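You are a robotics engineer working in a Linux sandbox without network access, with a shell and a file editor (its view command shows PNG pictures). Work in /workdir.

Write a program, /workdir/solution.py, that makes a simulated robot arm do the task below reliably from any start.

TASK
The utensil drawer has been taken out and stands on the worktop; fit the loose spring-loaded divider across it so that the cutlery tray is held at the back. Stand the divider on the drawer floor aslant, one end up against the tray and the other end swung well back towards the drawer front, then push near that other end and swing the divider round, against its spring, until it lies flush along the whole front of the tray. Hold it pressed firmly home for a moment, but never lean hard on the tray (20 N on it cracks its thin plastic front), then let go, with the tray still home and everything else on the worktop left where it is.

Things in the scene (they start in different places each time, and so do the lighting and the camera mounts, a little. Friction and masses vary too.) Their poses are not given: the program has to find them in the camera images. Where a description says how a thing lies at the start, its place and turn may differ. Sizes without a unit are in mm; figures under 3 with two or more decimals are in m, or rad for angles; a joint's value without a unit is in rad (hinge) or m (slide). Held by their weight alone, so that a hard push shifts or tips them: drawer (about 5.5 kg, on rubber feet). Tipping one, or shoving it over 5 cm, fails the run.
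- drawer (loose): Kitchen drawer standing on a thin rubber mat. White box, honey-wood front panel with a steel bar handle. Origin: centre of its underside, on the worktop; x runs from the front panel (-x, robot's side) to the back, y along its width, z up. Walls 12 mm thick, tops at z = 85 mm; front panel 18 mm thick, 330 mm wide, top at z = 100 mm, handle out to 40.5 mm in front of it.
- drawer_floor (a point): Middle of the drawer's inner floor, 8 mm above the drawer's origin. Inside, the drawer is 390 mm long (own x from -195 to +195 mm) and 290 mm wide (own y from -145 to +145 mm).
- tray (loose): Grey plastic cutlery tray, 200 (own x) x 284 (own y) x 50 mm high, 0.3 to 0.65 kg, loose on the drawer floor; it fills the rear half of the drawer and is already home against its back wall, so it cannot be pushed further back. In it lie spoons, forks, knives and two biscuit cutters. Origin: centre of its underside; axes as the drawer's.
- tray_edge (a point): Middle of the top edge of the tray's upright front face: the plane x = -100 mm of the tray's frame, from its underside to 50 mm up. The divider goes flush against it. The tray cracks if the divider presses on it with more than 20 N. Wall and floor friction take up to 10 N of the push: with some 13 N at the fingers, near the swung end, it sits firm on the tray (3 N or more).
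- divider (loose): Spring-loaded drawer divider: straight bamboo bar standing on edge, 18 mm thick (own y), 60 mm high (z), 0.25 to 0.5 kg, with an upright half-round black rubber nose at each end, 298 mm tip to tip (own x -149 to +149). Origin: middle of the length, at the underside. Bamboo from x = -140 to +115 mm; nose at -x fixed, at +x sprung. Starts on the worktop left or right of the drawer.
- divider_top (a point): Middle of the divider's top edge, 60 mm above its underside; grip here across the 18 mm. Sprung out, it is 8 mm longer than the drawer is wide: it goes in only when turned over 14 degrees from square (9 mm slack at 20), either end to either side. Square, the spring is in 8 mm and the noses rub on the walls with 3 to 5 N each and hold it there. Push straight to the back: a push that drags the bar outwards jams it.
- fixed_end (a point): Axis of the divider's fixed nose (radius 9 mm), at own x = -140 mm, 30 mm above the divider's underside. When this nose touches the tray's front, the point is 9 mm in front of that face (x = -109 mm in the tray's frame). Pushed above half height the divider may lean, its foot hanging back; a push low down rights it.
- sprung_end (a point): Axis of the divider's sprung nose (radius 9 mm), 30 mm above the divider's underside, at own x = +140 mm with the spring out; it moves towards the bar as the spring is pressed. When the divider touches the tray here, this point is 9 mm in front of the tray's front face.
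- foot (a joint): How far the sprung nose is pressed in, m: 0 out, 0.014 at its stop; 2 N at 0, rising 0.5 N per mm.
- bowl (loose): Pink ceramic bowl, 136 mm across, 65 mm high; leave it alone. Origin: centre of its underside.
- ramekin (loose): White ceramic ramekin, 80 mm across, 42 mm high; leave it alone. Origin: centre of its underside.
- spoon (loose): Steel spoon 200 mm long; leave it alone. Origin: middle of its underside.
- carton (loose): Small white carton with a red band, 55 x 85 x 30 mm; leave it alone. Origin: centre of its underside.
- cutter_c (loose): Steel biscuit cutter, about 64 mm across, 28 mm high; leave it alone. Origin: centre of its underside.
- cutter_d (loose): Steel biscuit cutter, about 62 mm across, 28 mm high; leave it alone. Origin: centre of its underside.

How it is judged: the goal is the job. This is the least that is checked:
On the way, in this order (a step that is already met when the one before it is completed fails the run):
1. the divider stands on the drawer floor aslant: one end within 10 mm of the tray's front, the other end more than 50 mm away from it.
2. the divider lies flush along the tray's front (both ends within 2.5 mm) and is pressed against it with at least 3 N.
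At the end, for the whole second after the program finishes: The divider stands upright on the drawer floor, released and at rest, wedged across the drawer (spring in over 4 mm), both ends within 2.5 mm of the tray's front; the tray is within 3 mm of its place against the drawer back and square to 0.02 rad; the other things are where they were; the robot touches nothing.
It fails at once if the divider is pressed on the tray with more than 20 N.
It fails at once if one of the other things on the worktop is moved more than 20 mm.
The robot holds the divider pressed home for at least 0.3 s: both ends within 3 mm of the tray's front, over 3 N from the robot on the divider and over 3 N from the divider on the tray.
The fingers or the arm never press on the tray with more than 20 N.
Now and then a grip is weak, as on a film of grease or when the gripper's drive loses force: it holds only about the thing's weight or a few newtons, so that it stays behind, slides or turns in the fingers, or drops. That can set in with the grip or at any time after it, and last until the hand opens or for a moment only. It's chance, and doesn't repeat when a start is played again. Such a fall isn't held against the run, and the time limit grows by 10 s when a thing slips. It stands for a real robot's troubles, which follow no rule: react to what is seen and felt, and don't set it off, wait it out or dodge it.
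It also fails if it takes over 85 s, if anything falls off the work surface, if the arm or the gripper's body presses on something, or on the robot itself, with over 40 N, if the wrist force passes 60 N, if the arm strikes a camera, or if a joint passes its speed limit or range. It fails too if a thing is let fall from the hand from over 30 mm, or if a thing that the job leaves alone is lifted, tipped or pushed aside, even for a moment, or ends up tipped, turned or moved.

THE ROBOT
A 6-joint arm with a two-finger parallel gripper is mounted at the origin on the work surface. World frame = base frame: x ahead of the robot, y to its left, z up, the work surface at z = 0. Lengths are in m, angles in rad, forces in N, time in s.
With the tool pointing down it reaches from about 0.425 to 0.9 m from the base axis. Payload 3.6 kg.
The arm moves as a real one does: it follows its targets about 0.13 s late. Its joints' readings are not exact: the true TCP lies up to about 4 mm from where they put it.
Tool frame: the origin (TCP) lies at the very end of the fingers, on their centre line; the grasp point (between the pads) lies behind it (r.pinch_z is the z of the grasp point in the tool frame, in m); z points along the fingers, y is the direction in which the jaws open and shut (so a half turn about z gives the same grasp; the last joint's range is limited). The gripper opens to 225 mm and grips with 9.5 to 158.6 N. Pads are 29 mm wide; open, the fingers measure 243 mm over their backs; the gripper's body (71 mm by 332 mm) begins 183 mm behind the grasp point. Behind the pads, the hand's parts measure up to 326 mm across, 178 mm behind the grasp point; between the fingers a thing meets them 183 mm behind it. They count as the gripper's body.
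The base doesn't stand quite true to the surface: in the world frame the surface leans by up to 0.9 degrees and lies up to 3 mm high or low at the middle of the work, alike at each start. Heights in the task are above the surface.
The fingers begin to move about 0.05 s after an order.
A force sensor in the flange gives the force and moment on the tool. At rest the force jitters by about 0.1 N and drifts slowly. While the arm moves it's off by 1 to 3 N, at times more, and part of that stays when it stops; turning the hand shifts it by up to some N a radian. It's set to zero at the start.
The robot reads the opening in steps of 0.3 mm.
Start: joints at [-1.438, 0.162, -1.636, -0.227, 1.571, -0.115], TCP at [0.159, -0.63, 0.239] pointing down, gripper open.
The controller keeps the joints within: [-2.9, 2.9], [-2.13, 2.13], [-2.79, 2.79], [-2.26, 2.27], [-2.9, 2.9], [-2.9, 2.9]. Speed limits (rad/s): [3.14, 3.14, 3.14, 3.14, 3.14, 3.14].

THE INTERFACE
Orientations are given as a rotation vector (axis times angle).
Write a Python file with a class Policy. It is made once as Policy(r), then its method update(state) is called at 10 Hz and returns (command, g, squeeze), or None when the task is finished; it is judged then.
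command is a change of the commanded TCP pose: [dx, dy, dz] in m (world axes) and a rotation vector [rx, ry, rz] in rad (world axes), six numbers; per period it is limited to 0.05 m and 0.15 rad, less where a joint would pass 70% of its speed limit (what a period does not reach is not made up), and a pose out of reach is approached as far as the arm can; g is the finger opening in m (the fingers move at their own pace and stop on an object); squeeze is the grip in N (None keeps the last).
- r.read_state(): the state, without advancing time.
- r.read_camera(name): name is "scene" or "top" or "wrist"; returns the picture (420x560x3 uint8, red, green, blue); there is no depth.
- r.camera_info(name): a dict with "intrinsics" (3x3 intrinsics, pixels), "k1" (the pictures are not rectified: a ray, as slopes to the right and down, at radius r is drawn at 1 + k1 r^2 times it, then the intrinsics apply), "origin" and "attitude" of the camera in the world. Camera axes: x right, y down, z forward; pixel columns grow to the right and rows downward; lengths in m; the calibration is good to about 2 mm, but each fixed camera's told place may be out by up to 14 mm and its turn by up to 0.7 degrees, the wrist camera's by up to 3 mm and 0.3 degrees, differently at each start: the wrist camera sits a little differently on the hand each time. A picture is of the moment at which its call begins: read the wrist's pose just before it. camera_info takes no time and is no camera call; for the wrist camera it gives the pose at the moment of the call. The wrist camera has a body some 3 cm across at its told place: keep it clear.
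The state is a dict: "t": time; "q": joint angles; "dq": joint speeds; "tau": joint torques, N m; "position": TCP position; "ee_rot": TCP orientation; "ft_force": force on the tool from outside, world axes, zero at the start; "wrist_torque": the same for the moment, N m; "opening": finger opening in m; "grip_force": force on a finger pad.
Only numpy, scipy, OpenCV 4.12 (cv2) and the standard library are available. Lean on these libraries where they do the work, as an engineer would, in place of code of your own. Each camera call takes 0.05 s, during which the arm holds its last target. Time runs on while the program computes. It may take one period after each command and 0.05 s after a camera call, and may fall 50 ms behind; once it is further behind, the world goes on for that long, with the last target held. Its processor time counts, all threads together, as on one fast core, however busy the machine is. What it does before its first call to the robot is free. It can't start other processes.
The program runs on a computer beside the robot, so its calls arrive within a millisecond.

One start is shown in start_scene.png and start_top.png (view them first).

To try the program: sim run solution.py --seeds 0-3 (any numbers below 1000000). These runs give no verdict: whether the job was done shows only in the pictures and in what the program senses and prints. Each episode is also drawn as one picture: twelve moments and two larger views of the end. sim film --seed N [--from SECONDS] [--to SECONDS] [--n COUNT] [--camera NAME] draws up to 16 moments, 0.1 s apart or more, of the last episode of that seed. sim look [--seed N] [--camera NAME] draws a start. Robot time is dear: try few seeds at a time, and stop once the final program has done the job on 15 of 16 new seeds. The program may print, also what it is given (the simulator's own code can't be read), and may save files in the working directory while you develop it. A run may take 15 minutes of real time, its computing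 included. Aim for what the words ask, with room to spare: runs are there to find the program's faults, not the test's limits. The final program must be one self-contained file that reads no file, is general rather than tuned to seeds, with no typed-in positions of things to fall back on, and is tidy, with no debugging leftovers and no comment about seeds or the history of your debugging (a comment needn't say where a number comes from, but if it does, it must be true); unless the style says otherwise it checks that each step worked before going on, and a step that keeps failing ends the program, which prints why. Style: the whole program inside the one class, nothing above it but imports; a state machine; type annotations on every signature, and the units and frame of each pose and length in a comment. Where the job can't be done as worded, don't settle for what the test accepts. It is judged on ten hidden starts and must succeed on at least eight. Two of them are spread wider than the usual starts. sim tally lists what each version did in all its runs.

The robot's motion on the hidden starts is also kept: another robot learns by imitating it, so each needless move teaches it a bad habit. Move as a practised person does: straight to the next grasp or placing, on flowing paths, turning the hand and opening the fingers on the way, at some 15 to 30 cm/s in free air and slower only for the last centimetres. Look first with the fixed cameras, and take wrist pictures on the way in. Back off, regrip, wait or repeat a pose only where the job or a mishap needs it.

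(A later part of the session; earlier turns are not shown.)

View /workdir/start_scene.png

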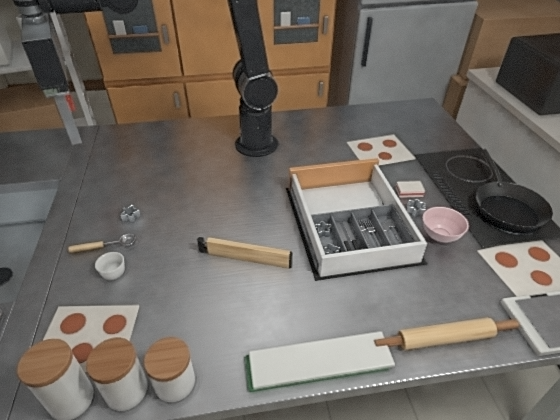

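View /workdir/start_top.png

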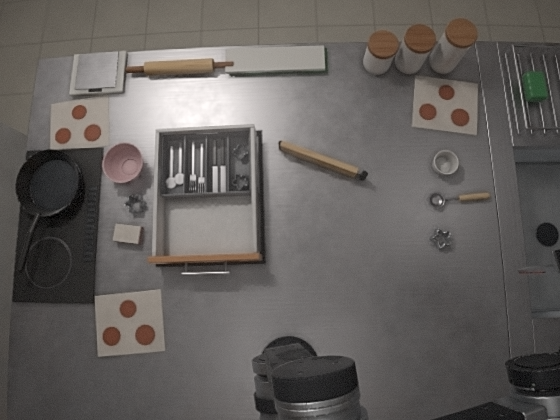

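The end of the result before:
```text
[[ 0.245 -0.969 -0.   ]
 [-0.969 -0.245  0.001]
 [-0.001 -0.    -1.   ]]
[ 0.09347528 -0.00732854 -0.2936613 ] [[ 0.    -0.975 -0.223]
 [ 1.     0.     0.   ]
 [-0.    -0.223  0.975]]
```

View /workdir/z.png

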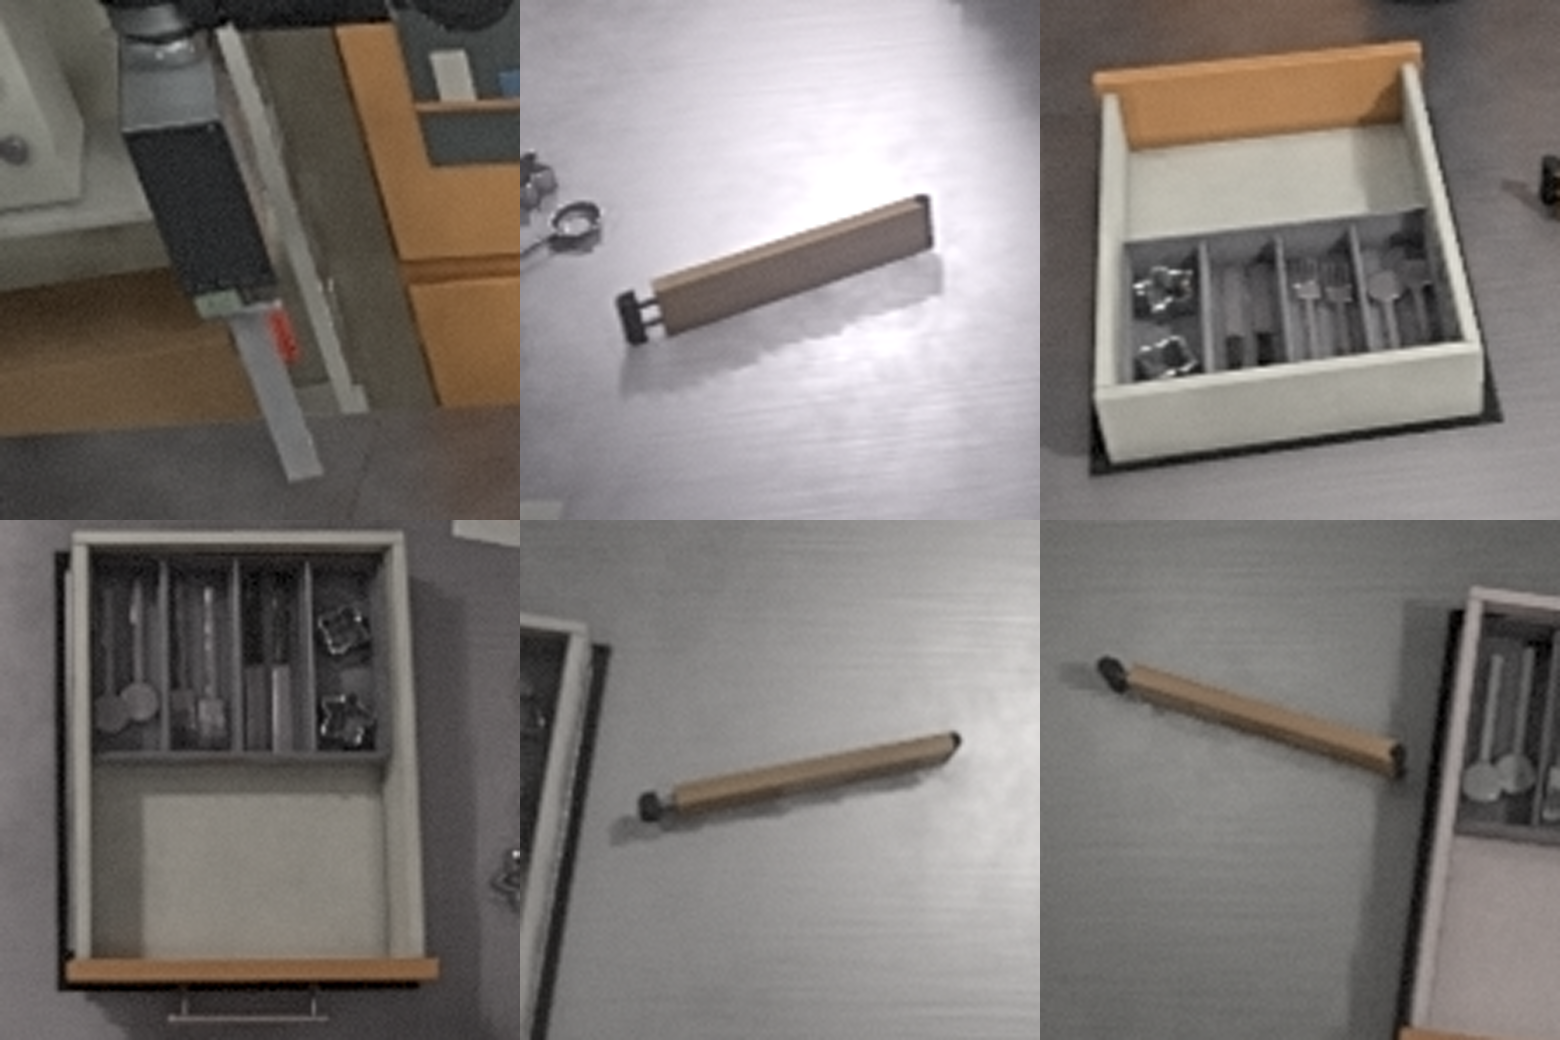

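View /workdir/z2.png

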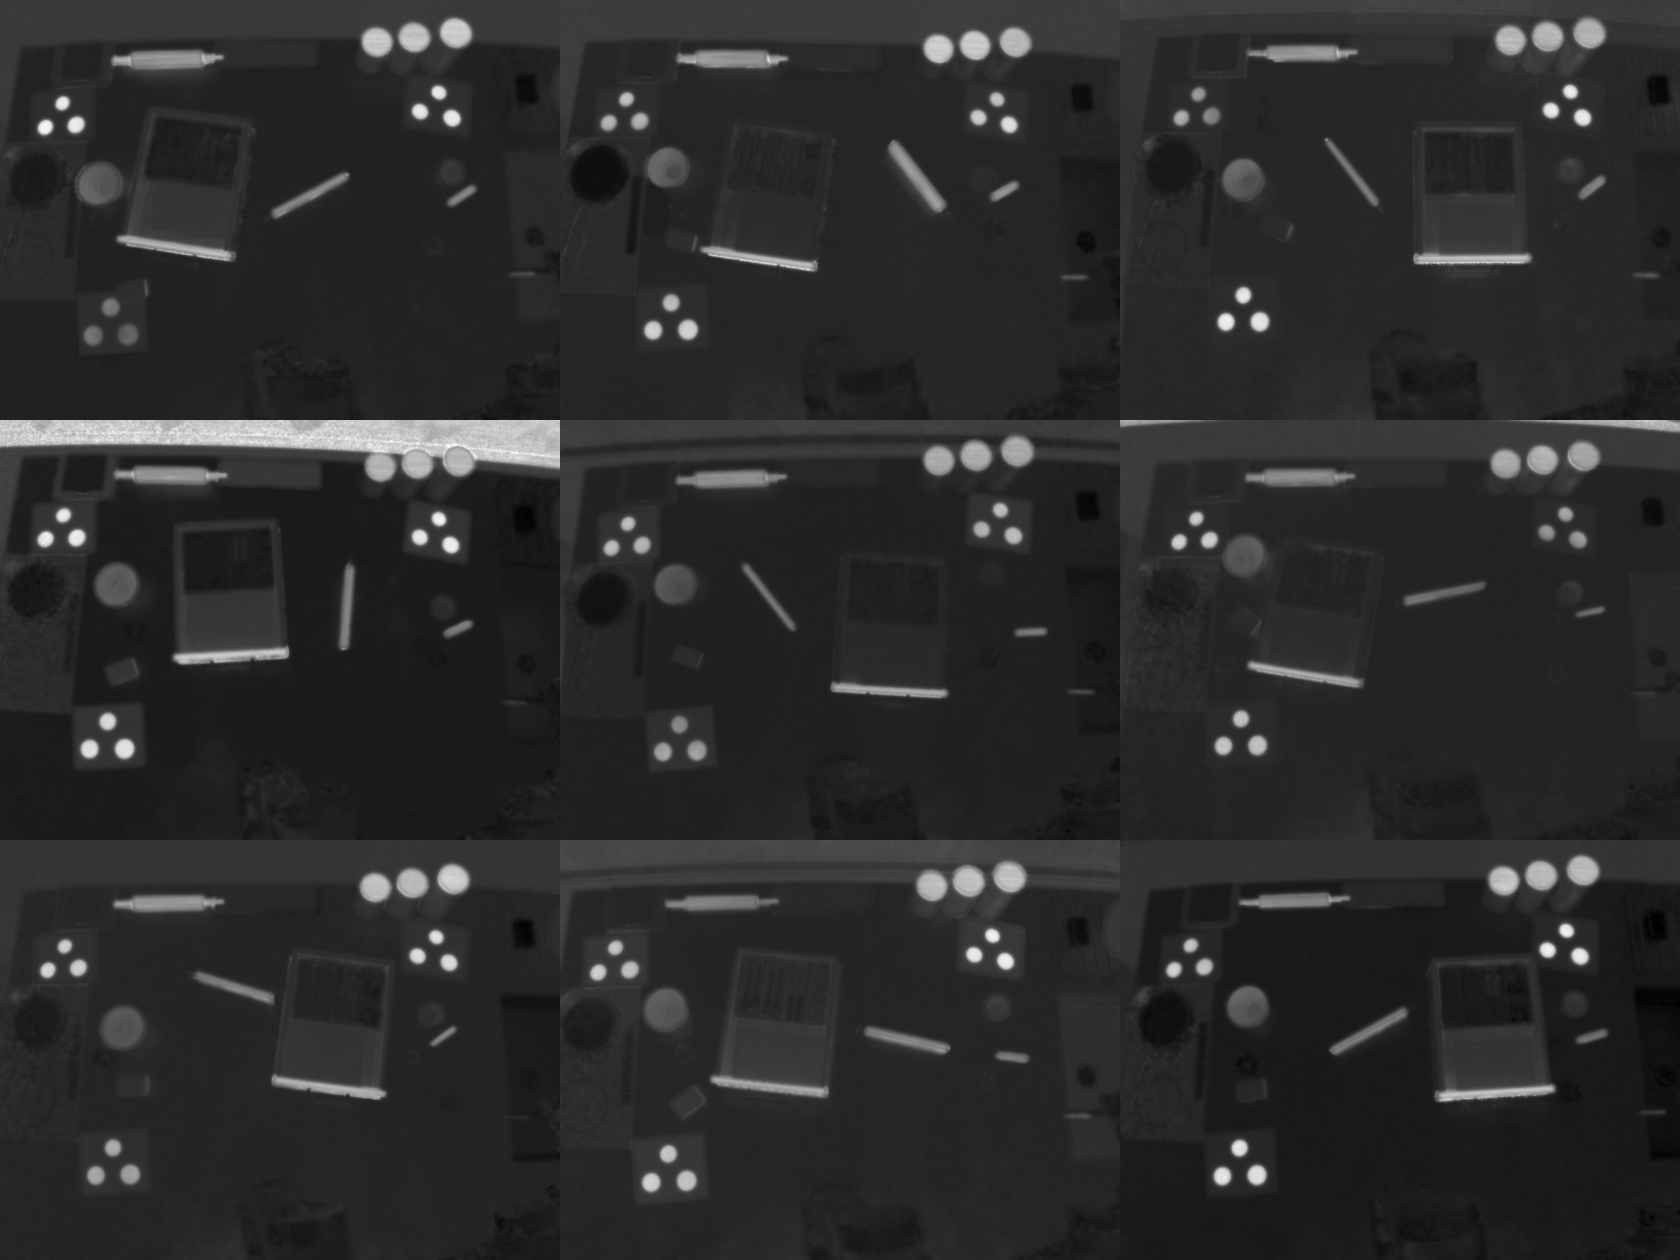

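```bash
cd /workdir; cat > fly.py <<'E'
import numpy as np, cv2, pickle
from scipy.spatial.transform import Rotation as R
def back(info,uv,z):
    n=cv2.undistortPoints(np.asarray(uv,float).reshape(-1,1,2),info['intrinsics'],np.array([info['k1'],0,0,0])).reshape(-1,2)
    d=R.from_rotvec(info['attitude']).apply(np.c_[n,np.ones(len(n))]);o=info['origin']
    return o+d*((z-o[2])/d[:,2:])
def bars(info,im):
    f=cv2.GaussianBlur(im.astype(np.float32),(0,0),.7)
    k=(f[...,0]-f[...,2])/(f.sum(2)/3+20)
    k=cv2.morphologyEx(k,cv2.MORPH_TOPHAT,np.ones((21,21),np.uint8))
    n,lab,st,_=cv2.connectedComponentsWithStats((k>.17).astype(np.uint8))
    out=[]
    for i in range(1,n):
        if st[i,4]<150: continue
        v,u=np.nonzero(lab==i);w=k[v,u];m=w>.5*np.percentile(w,80)
        p=back(info,np.c_[u,v][m],.08)
        c,s,a=cv2.minAreaRect(p[:,:2].astype(np.float32))
        if s[0]<s[1]: s=s[::-1];a+=90
        if s[0]>.18 and np.hypot(*c)<1.0: out.append(np.array([*c,np.radians(a),*s,np.percentile(w,80)]))
    return out
class Policy:
    def __init__(s,r): s.r=r;s.g=s.run();s.log=[]
    def update(s,st):
        s.st=st
        return next(s.g,None)
    def snap(s,n): 
        i=s.r.camera_info(n);st=s.r.read_state();x=(n,st,i,s.r.read_camera(n));s.log.append(x);return x[2:]
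    def go(s,p,yaw,T,g):
        p0,y0=s.p.copy(),s.y;n=int(T*10)
        for i in range(1,n+4):
            u=min(i/n,1);u=u*u*(3-2*u);q=p0+(np.array(p)-p0)*u;y=y0+(yaw-y0)*u
            c=np.r_[q-s.p,0,0,y-s.y];s.p,s.y=q,y
            if i in(n-6,n-3,n+3): s.snap('wrist')
            print(round(s.st['t'],2),s.st['position'].round(4),q.round(4),s.st['q'].round(2),s.st['ft_force'].round(1),round(s.st['opening'],3))
            yield c,g,None
    def run(s):
        s.p=s.st['position'].copy();M=R.from_rotvec(s.st['ee_rot']).as_matrix();s.y=np.arctan2(M[1,0],M[0,0])
        b=sorted(bars(*s.snap('top')),key=lambda b:b[3]);d,f=b[0],b[-1]
        a=(d[2]+np.pi/2)%np.pi-np.pi/2
        yield from s.go([d[0],d[1],.13],a,3,.07)
        a=f[2]%np.pi-np.pi/2
        yield from s.go([f[0]+.13*np.cos(a),f[1]+.13*np.sin(a),.14],a+np.sign(s.y)*1.15,2.5,.018)
        s.snap('scene');s.snap('top')
        pickle.dump(s.log,open('data/f.pkl','wb'))
if __name__=='__main__':
    np.set_printoptions(suppress=True,precision=3,linewidth=200)
    for s in range(24): print(s,*bars(*pickle.load(open(f'data/s{s}.pkl','rb'))['top']))
E
python3 fly.py; sim run fly.py --seeds 3; mv data/f.pkl data/f3.pkl;  sim run fly.py --seeds 0 >/dev/null; mv data/f.pkl data/f0.pkl
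python3 -c "
import pickle,cv2,numpy as np
im=[x[3][...,::-1] for s in (0,3) for i,x in enumerate(pickle.load(open(f'data/f{s}.pkl','rb'))) if i in (1,3,4,6,7,8)]
cv2.imwrite('z.png',np.vstack([np.hstack(im[i:i+3]) for i in range(0,12,3)]))"
```

View /workdir/z.png

```text
0 [ 0.515 -0.107  2.051  0.256  0.028  0.331] [0.364 0.292 1.417 0.352 0.031 0.398]
1 [0.513 0.217 2.857 0.261 0.035 0.34 ] [ 0.277 -0.243  1.706  0.343  0.029  0.45 ]
2 [ 0.586 -0.242  0.642  0.262  0.045  0.354] [0.327 0.227 1.446 0.343 0.03  0.458]
3 [0.565 0.158 0.674 0.26  0.021 0.269] [ 0.307 -0.211  1.59   0.344  0.026  0.432]
4 [ 0.518 -0.227  1.868  0.26   0.03   0.338] [0.378 0.287 1.427 0.352 0.033 0.436]
5 [0.555 0.257 0.889 0.256 0.026 0.275] [ 0.281 -0.222  1.495  0.338  0.028  0.448]
6 [ 0.533 -0.268  1.893  0.26   0.022  0.263] [0.304 0.127 1.538 0.338 0.028 0.392]
7 [0.593 0.301 2.62  0.258 0.042 0.355] [ 0.33  -0.248  1.496  0.343  0.031  0.461]
8 [ 0.543 -0.225  3.057  0.264  0.029  0.318] [0.385 0.117 1.655 0.338 0.032 0.44 ]
9 [0.524 0.086 1.983 0.26  0.031 0.324] [ 0.337 -0.254  1.643  0.351  0.031  0.416]
10 [ 0.536 -0.126  0.772  0.255  0.035  0.371] [0.38  0.18  1.457 0.34  0.03  0.374]
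11 [0.934 0.348 1.59  0.364 0.059 0.322] [ 0.511 -0.255  0.649  0.257  0.037  0.369] [0.254 0.296 1.435 0.351 0.028 0.435]
12 [0.536 0.32  2.711 0.257 0.038 0.34 ] [ 0.369 -0.12   1.469  0.335  0.035  0.443]
13 [0.575 0.222 0.662 0.254 0.02  0.273] [ 0.288 -0.136  1.488  0.338  0.026  0.409]
14 [0.53  0.293 1.597 0.259 0.028 0.297] [ 0.307 -0.097  1.686  0.338  0.03   0.461]
15 [ 0.567 -0.116  1.789  0.24   0.025  0.25 ] [0.315 0.297 1.439 0.347 0.027 0.392]
16 [0.497 0.27  1.971 0.259 0.04  0.345] [ 0.387 -0.173  1.516  0.337  0.034  0.458]
17 [ 0.551 -0.146  0.097  0.254  0.029  0.304] [0.311 0.121 1.533 0.332 0.027 0.385]
18 [0.484 0.108 1.539 0.253 0.03  0.316] [ 0.377 -0.203  1.446  0.339  0.037  0.397]
19 [0.675 0.138 1.26  0.251 0.03  0.299] [ 0.372 -0.147  1.442  0.334  0.034  0.397]
20 [0.536 0.078 1.714 0.256 0.032 0.348] [ 0.344 -0.282  1.58   0.351  0.027  0.307]
21 [ 0.512 -0.215  1.313  0.257  0.033  0.306] [0.384 0.199 1.441 0.345 0.03  0.347]
22 [0.513 0.094 2.066 0.254 0.03  0.302] [ 0.329 -0.27   1.617  0.346  0.031  0.444]
23 [ 0.49  -0.185  1.803  0.259  0.027  0.331] [0.381 0.154 1.448 0.342 0.032 0.41 ]
seed 3: ran (7.85 s)
  peaks (forces smoothed over 0.04 s; joint_speed as a share of its limit): {'wrist_N': 5.34, 'joint_speed': 0.32}
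  printed:
    0.0 [ 0.1594 -0.6299  0.238 ] [ 0.1607 -0.6273  0.2377] [-1.44  0.16 -1.64 -0.23  1.57 -0.12] [0. 0. 0.] 0.225
    0.15 [ 0.1594 -0.6299  0.238 ] [ 0.1646 -0.6198  0.2366] [-1.44  0.16 -1.64 -0.23  1.57 -0.12] [ 0.1 -0.1  0.1] 0.222
    0.25 [ 0.1598 -0.628   0.2379] [ 0.1708 -0.6078  0.235 ] [-1.44  0.16 -1.64 -0.23  1.57 -0.12] [-1.9 -1.4  0.5] 0.21
    0.35 [ 0.1631 -0.6209  0.2367] [ 0.1791 -0.5916  0.2328] [-1.43  0.15 -1.66 -0.23  1.57 -0.13] [-0.9 -2.  -1.5] 0.197
    0.45 [ 0.1692 -0.6098  0.2355] [ 0.1895 -0.5715  0.23  ] [-1.42  0.12 -1.69 -0.24  1.57 -0.14] [-1.3 -1.8 -0.4] 0.184
    0.55 [ 0.1774 -0.5945  0.2336] [ 0.2016 -0.5479  0.2268] [-1.4   0.1  -1.72 -0.25  1.57 -0.17] [-0.1 -1.3  0.7] 0.17
    0.65 [ 0.1874 -0.5754  0.2312] [ 0.2154 -0.5212  0.2231] [-1.38  0.06 -1.77 -0.26  1.57 -0.19] [-0.4 -1.4  0.1] 0.156
    0.75 [ 0.1993 -0.5527  0.2282] [ 0.2306 -0.4916  0.2191] [-1.35  0.02 -1.82 -0.27  1.57 -0.22] [-0.8 -0.9 -0.1] 0.143
    0.85 [ 0.2129 -0.5268  0.2248] [ 0.247  -0.4596  0.2147] [-1.32 -0.02 -1.87 -0.28  1.57 -0.26] [-0.8  1.4 -1.5] 0.13
    0.95 [ 0.2279 -0.498   0.221 ] [ 0.2646 -0.4255  0.21  ] [-1.28 -0.07 -1.93 -0.29  1.57 -0.29] [-0.4 -0.6 -0.7] 0.116
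    1.05 [ 0.2443 -0.4667  0.2167] [ 0.283  -0.3897  0.2051] [-1.23 -0.11 -1.98 -0.3   1.57 -0.32] [-1.   0.2 -2.4] 0.102
    1.15 [ 0.2617 -0.4332  0.2122] [ 0.3022 -0.3524  0.2   ] [-1.18 -0.16 -2.04 -0.31  1.57 -0.35] [-1.5 -0.4 -0.8] 0.089
    1.25 [ 0.2801 -0.3978  0.2073] [ 0.3219 -0.3141  0.1947] [-1.11 -0.21 -2.09 -0.31  1.57 -0.38] [-1.9 -1.   0. ] 0.076
    1.35 [ 0.2993 -0.361   0.2023] [ 0.342  -0.2751  0.1894] [-1.04 -0.25 -2.13 -0.31  1.57 -0.4 ] [-1.8 -1.4  1.5] 0.071
    1.45 [ 0.3189 -0.3231  0.197 ] [ 0.3623 -0.2358  0.184 ] [-0.96 -0.28 -2.17 -0.32  1.57 -0.41] [ 0.3 -0.9  0.1] 0.07
    1.55 [ 0.3389 -0.2844  0.1916] [ 0.3825 -0.1964  0.1786] [-0.87 -0.31 -2.2  -0.32  1.57 -0.42] [-1.1 -2.1 -0.8] 0.07
    1.65 [ 0.3591 -0.2454  0.1861] [ 0.4026 -0.1574  0.1733] [-0.77 -0.33 -2.23 -0.33  1.57 -0.42] [-3.2 -0.1  0.1] 0.07
    1.75 [ 0.3792 -0.2062  0.1808] [ 0.4223 -0.1191  0.168 ] [-0.67 -0.33 -2.25 -0.35  1.57 -0.42] [-0.4 -1.7 -1. ] 0.07
    1.85 [ 0.3997 -0.1677  0.1777] [ 0.4415 -0.0819  0.1629] [-0.57 -0.33 -2.26 -0.37  1.57 -0.42] [-2.1 -2.1  0.8] 0.07
    1.95 [ 0.4196 -0.1295  0.1733] [ 0.4599 -0.046   0.158 ] [-0.47 -0.31 -2.26 -0.39  1.57 -0.42] [-1.2 -3.  -0.2] 0.07
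    2.05 [ 0.4371 -0.0915  0.1665] [ 0.4775 -0.0119  0.1533] [-0.37 -0.28 -2.26 -0.42  1.57 -0.42] [-3.2 -0.2  0.5] 0.07
    2.15 [ 0.4523 -0.0546  0.1584] [0.4939 0.0201 0.1489] [-0.29 -0.24 -2.26 -0.45  1.57 -0.42] [-3.8  0.3 -0.6] 0.07
    2.25 [ 0.4696 -0.0205  0.1537] [0.5091 0.0496 0.1449] [-0.2  -0.19 -2.24 -0.48  1.57 -0.42] [-1.3 -0.1 -0.1] 0.07
    2.35 [0.486  0.0116 0.1494] [0.5229 0.0764 0.1412] [-0.13 -0.14 -2.22 -0.5   1.57 -0.43] [-1.6  1.2 -0.7] 0.07
    2.5 [0.504  0.0476 0.1445] [0.535  0.0999 0.138 ] [-0.05 -0.08 -2.19 -0.53  1.57 -0.45] [-3.9 -3.2 -0.4] 0.07
    2.6 [0.5158 0.07   0.1416] [0.5454 0.12   0.1352] [-0.01 -0.04 -2.16 -0.54  1.57 -0.46] [-2.3 -0.8 -1.5] 0.07
    2.7 [0.5276 0.0929 0.1386] [0.5537 0.1363 0.133 ] [ 0.03 -0.   -2.13 -0.55  1.57 -0.48] [-1.9  0.  -2.4] 0.07
    2.85 [0.5409 0.1177 0.1354] [0.5599 0.1483 0.1314] [ 0.08  0.04 -2.1  -0.57  1.57 -0.49] [-2.6 -1.9 -0.3] 0.07
    2.95 [0.5497 0.1317 0.1341] [0.5638 0.1558 0.1304] [ 0.1   0.07 -2.07 -0.57  1.57 -0.51] [-3.  -0.9 -1.2] 0.07
    3.05 [0.5569 0.1441 0.1325] [0.5651 0.1583 0.13  ] [ 0.12  0.09 -2.05 -0.57  1.57 -0.52] [-2.8 -0.6 -0.3] 0.07
    3.15 [0.5617 0.1525 0.1312] [0.5651 0.1583 0.13  ] [ 0.14  0.11 -2.04 -0.58  1.57 -0.52] [-2.6  0.3 -0.5] 0.07
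    3.25 [0.564  0.1566 0.1306] [0.5651 0.1583 0.13  ] [ 0.14  0.12 -2.03 -0.58  1.57 -0.53] [-2.5 -0.9 -1.1] 0.07
    3.35 [0.5647 0.1577 0.1305] [0.5651 0.1583 0.13  ] [ 0.14  0.12 -2.03 -0.58  1.57 -0.53] [-3.4 -1.2 -0.8] 0.07
    3.5 [0.565  0.1579 0.1305] [0.5645 0.1566 0.13  ] [ 0.14  0.12 -2.03 -0.58  1.57 -0.53] [-3.4 -1.6 -0.9] 0.07
    3.6 [0.5651 0.1579 0.1305] [0.5628 0.1516 0.1302] [ 0.14  0.12 -2.03 -0.58  1.57 -0.53] [-3.7 -1.1 -0.8] 0.067
    3.7 [0.5652 0.1578 0.1306] [0.56   0.1437 0.1304] [ 0.14  0.12 -2.03 -0.58  1.57 -0.54] [-4.3  0.7 -1.1] 0.055
    3.8 [0.5655 0.1543 0.131 ] [0.5563 0.1331 0.1307] [ 0.14  0.12 -2.03 -0.58  1.57 -0.55] [-1.5  1.4 -0.3] 0.042
    3.9 [0.5624 0.1464 0.131 ] [0.5518 0.1201 0.131 ] [ 0.13  0.11 -2.04 -0.58  1.57 -0.57] [-2.2  0.2 -0.5] 0.029
    4.0 [0.5583 0.1356 0.1311] [0.5465 0.105  0.1315] [ 0.11  0.09 -2.06 -0.58  1.57 -0.6 ] [-1.9 -1.1 -0.2] 0.02
    4.1 [0.554  0.1229 0.1317] [0.5406 0.0881 0.1319] [ 0.09  0.08 -2.07 -0.58  1.57 -0.64] [-2.4 -0.5  0.1] 0.018
    4.2 [0.549  0.1081 0.1322] [0.5342 0.0696 0.1324] [ 0.06  0.06 -2.09 -0.58  1.57 -0.68] [-1.2  0.  -0.5] 0.018
    4.3 [0.5434 0.0916 0.1327] [0.5273 0.0498 0.133 ] [ 0.03  0.04 -2.11 -0.58  1.57 -0.74] [-1.9 -0.6 -0.2] 0.018
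    4.4 [0.5376 0.0734 0.1335] [0.5201 0.029  0.1335] [-0.    0.02 -2.13 -0.58  1.57 -0.79] [-2.3 -0.8  0. ] 0.018
    4.5 [0.5315 0.0538 0.1345] [0.5126 0.0076 0.1341] [-0.04 -0.   -2.15 -0.58  1.57 -0.86] [-3.3 -0.5 -0.8] 0.018
    4.6 [0.5254 0.0331 0.1357] [ 0.505  -0.0143  0.1347] [-0.08 -0.03 -2.17 -0.58  1.57 -0.92] [-2.6 -0.1  0.1] 0.018
    4.7 [0.5192 0.0116 0.1371] [ 0.4973 -0.0363  0.1353] [-0.12 -0.05 -2.19 -0.58  1.57 -0.99] [-2.2 -0.5  1.4] 0.018
    4.8 [ 0.5117 -0.0104  0.1377] [ 0.4897 -0.0582  0.1359] [-0.17 -0.07 -2.21 -0.58  1.57 -1.07] [-3.  -0.3 -2.6] 0.018
    4.9 [ 0.504  -0.0325  0.1383] [ 0.4822 -0.0797  0.1365] [-0.21 -0.08 -2.22 -0.57  1.57 -1.14] [-3.5 -0.5 -1.7] 0.018
    5.0 [ 0.4963 -0.0545  0.1389] [ 0.475  -0.1004  0.137 ] [-0.26 -0.1  -2.23 -0.57  1.57 -1.22] [-2.6 -1.9 -1.2] 0.018
    5.1 [ 0.4888 -0.0762  0.1395] [ 0.4681 -0.1202  0.1376] [-0.31 -0.11 -2.24 -0.56  1.57 -1.3 ] [-3.2 -2.9 -0.7] 0.018
    5.2 [ 0.4815 -0.0972  0.14  ] [ 0.4617 -0.1387  0.1381] [-0.35 -0.12 -2.24 -0.56  1.57 -1.37] [-3.6 -2.  -0.9] 0.018
    5.3 [ 0.4744 -0.1173  0.1406] [ 0.4558 -0.1556  0.1385] [-0.4  -0.13 -2.25 -0.56  1.57 -1.44] [-2.5 -1.9 -1.1] 0.018
    5.45 [ 0.4664 -0.1399  0.1412] [ 0.4505 -0.1708  0.139 ] [-0.45 -0.14 -2.25 -0.55  1.57 -1.52] [-1.6 -0.8  0.2] 0.018
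    5.55 [ 0.4613 -0.1543  0.1415] [ 0.446  -0.1837  0.1393] [-0.48 -0.14 -2.25 -0.55  1.57 -1.57] [-1.6 -1.9 -1. ] 0.018
    5.65 [ 0.4556 -0.1689  0.1414] [ 0.4423 -0.1944  0.1396] [-0.51 -0.14 -2.25 -0.55  1.57 -1.62] [-2.1 -1.5  0.1] 0.018
    5.8 [ 0.449  -0.1844  0.141 ] [ 0.4395 -0.2023  0.1398] [-0.54 -0.14 -2.25 -0.55  1.57 -1.68] [-2.5 -1.5 -1. ] 0.018
    5.9 [ 0.4452 -0.193   0.1409] [ 0.4378 -0.2072  0.14  ] [-0.56 -0.14 -2.25 -0.55  1.57 -1.71] [-4.  -1.3 -0.8] 0.018
    6.0 [ 0.4412 -0.2003  0.1404] [ 0.4372 -0.2089  0.14  ] [-0.58 -0.14 -2.25 -0.55  1.57 -1.74] [-4.  -1.9 -0.9] 0.018
    6.1 [ 0.4379 -0.205   0.1399] [ 0.4372 -0.2089  0.14  ] [-0.59 -0.14 -2.25 -0.54  1.57 -1.76] [-3.6 -2.3 -1.3] 0.018
    6.2 [ 0.4373 -0.208   0.1408] [ 0.4372 -0.2089  0.14  ] [-0.6  -0.14 -2.25 -0.54  1.57 -1.77] [-2.9 -2.7  0. ] 0.018
    6.3 [ 0.4373 -0.209   0.1414] [ 0.4372 -0.2089  0.14  ] [-0.6  -0.14 -2.25 -0.54  1.57 -1.77] [-2.6 -2.3  0.2] 0.018
seed 3 drawn, picture: /workdir/pics/film_27_3.png
1 run
```

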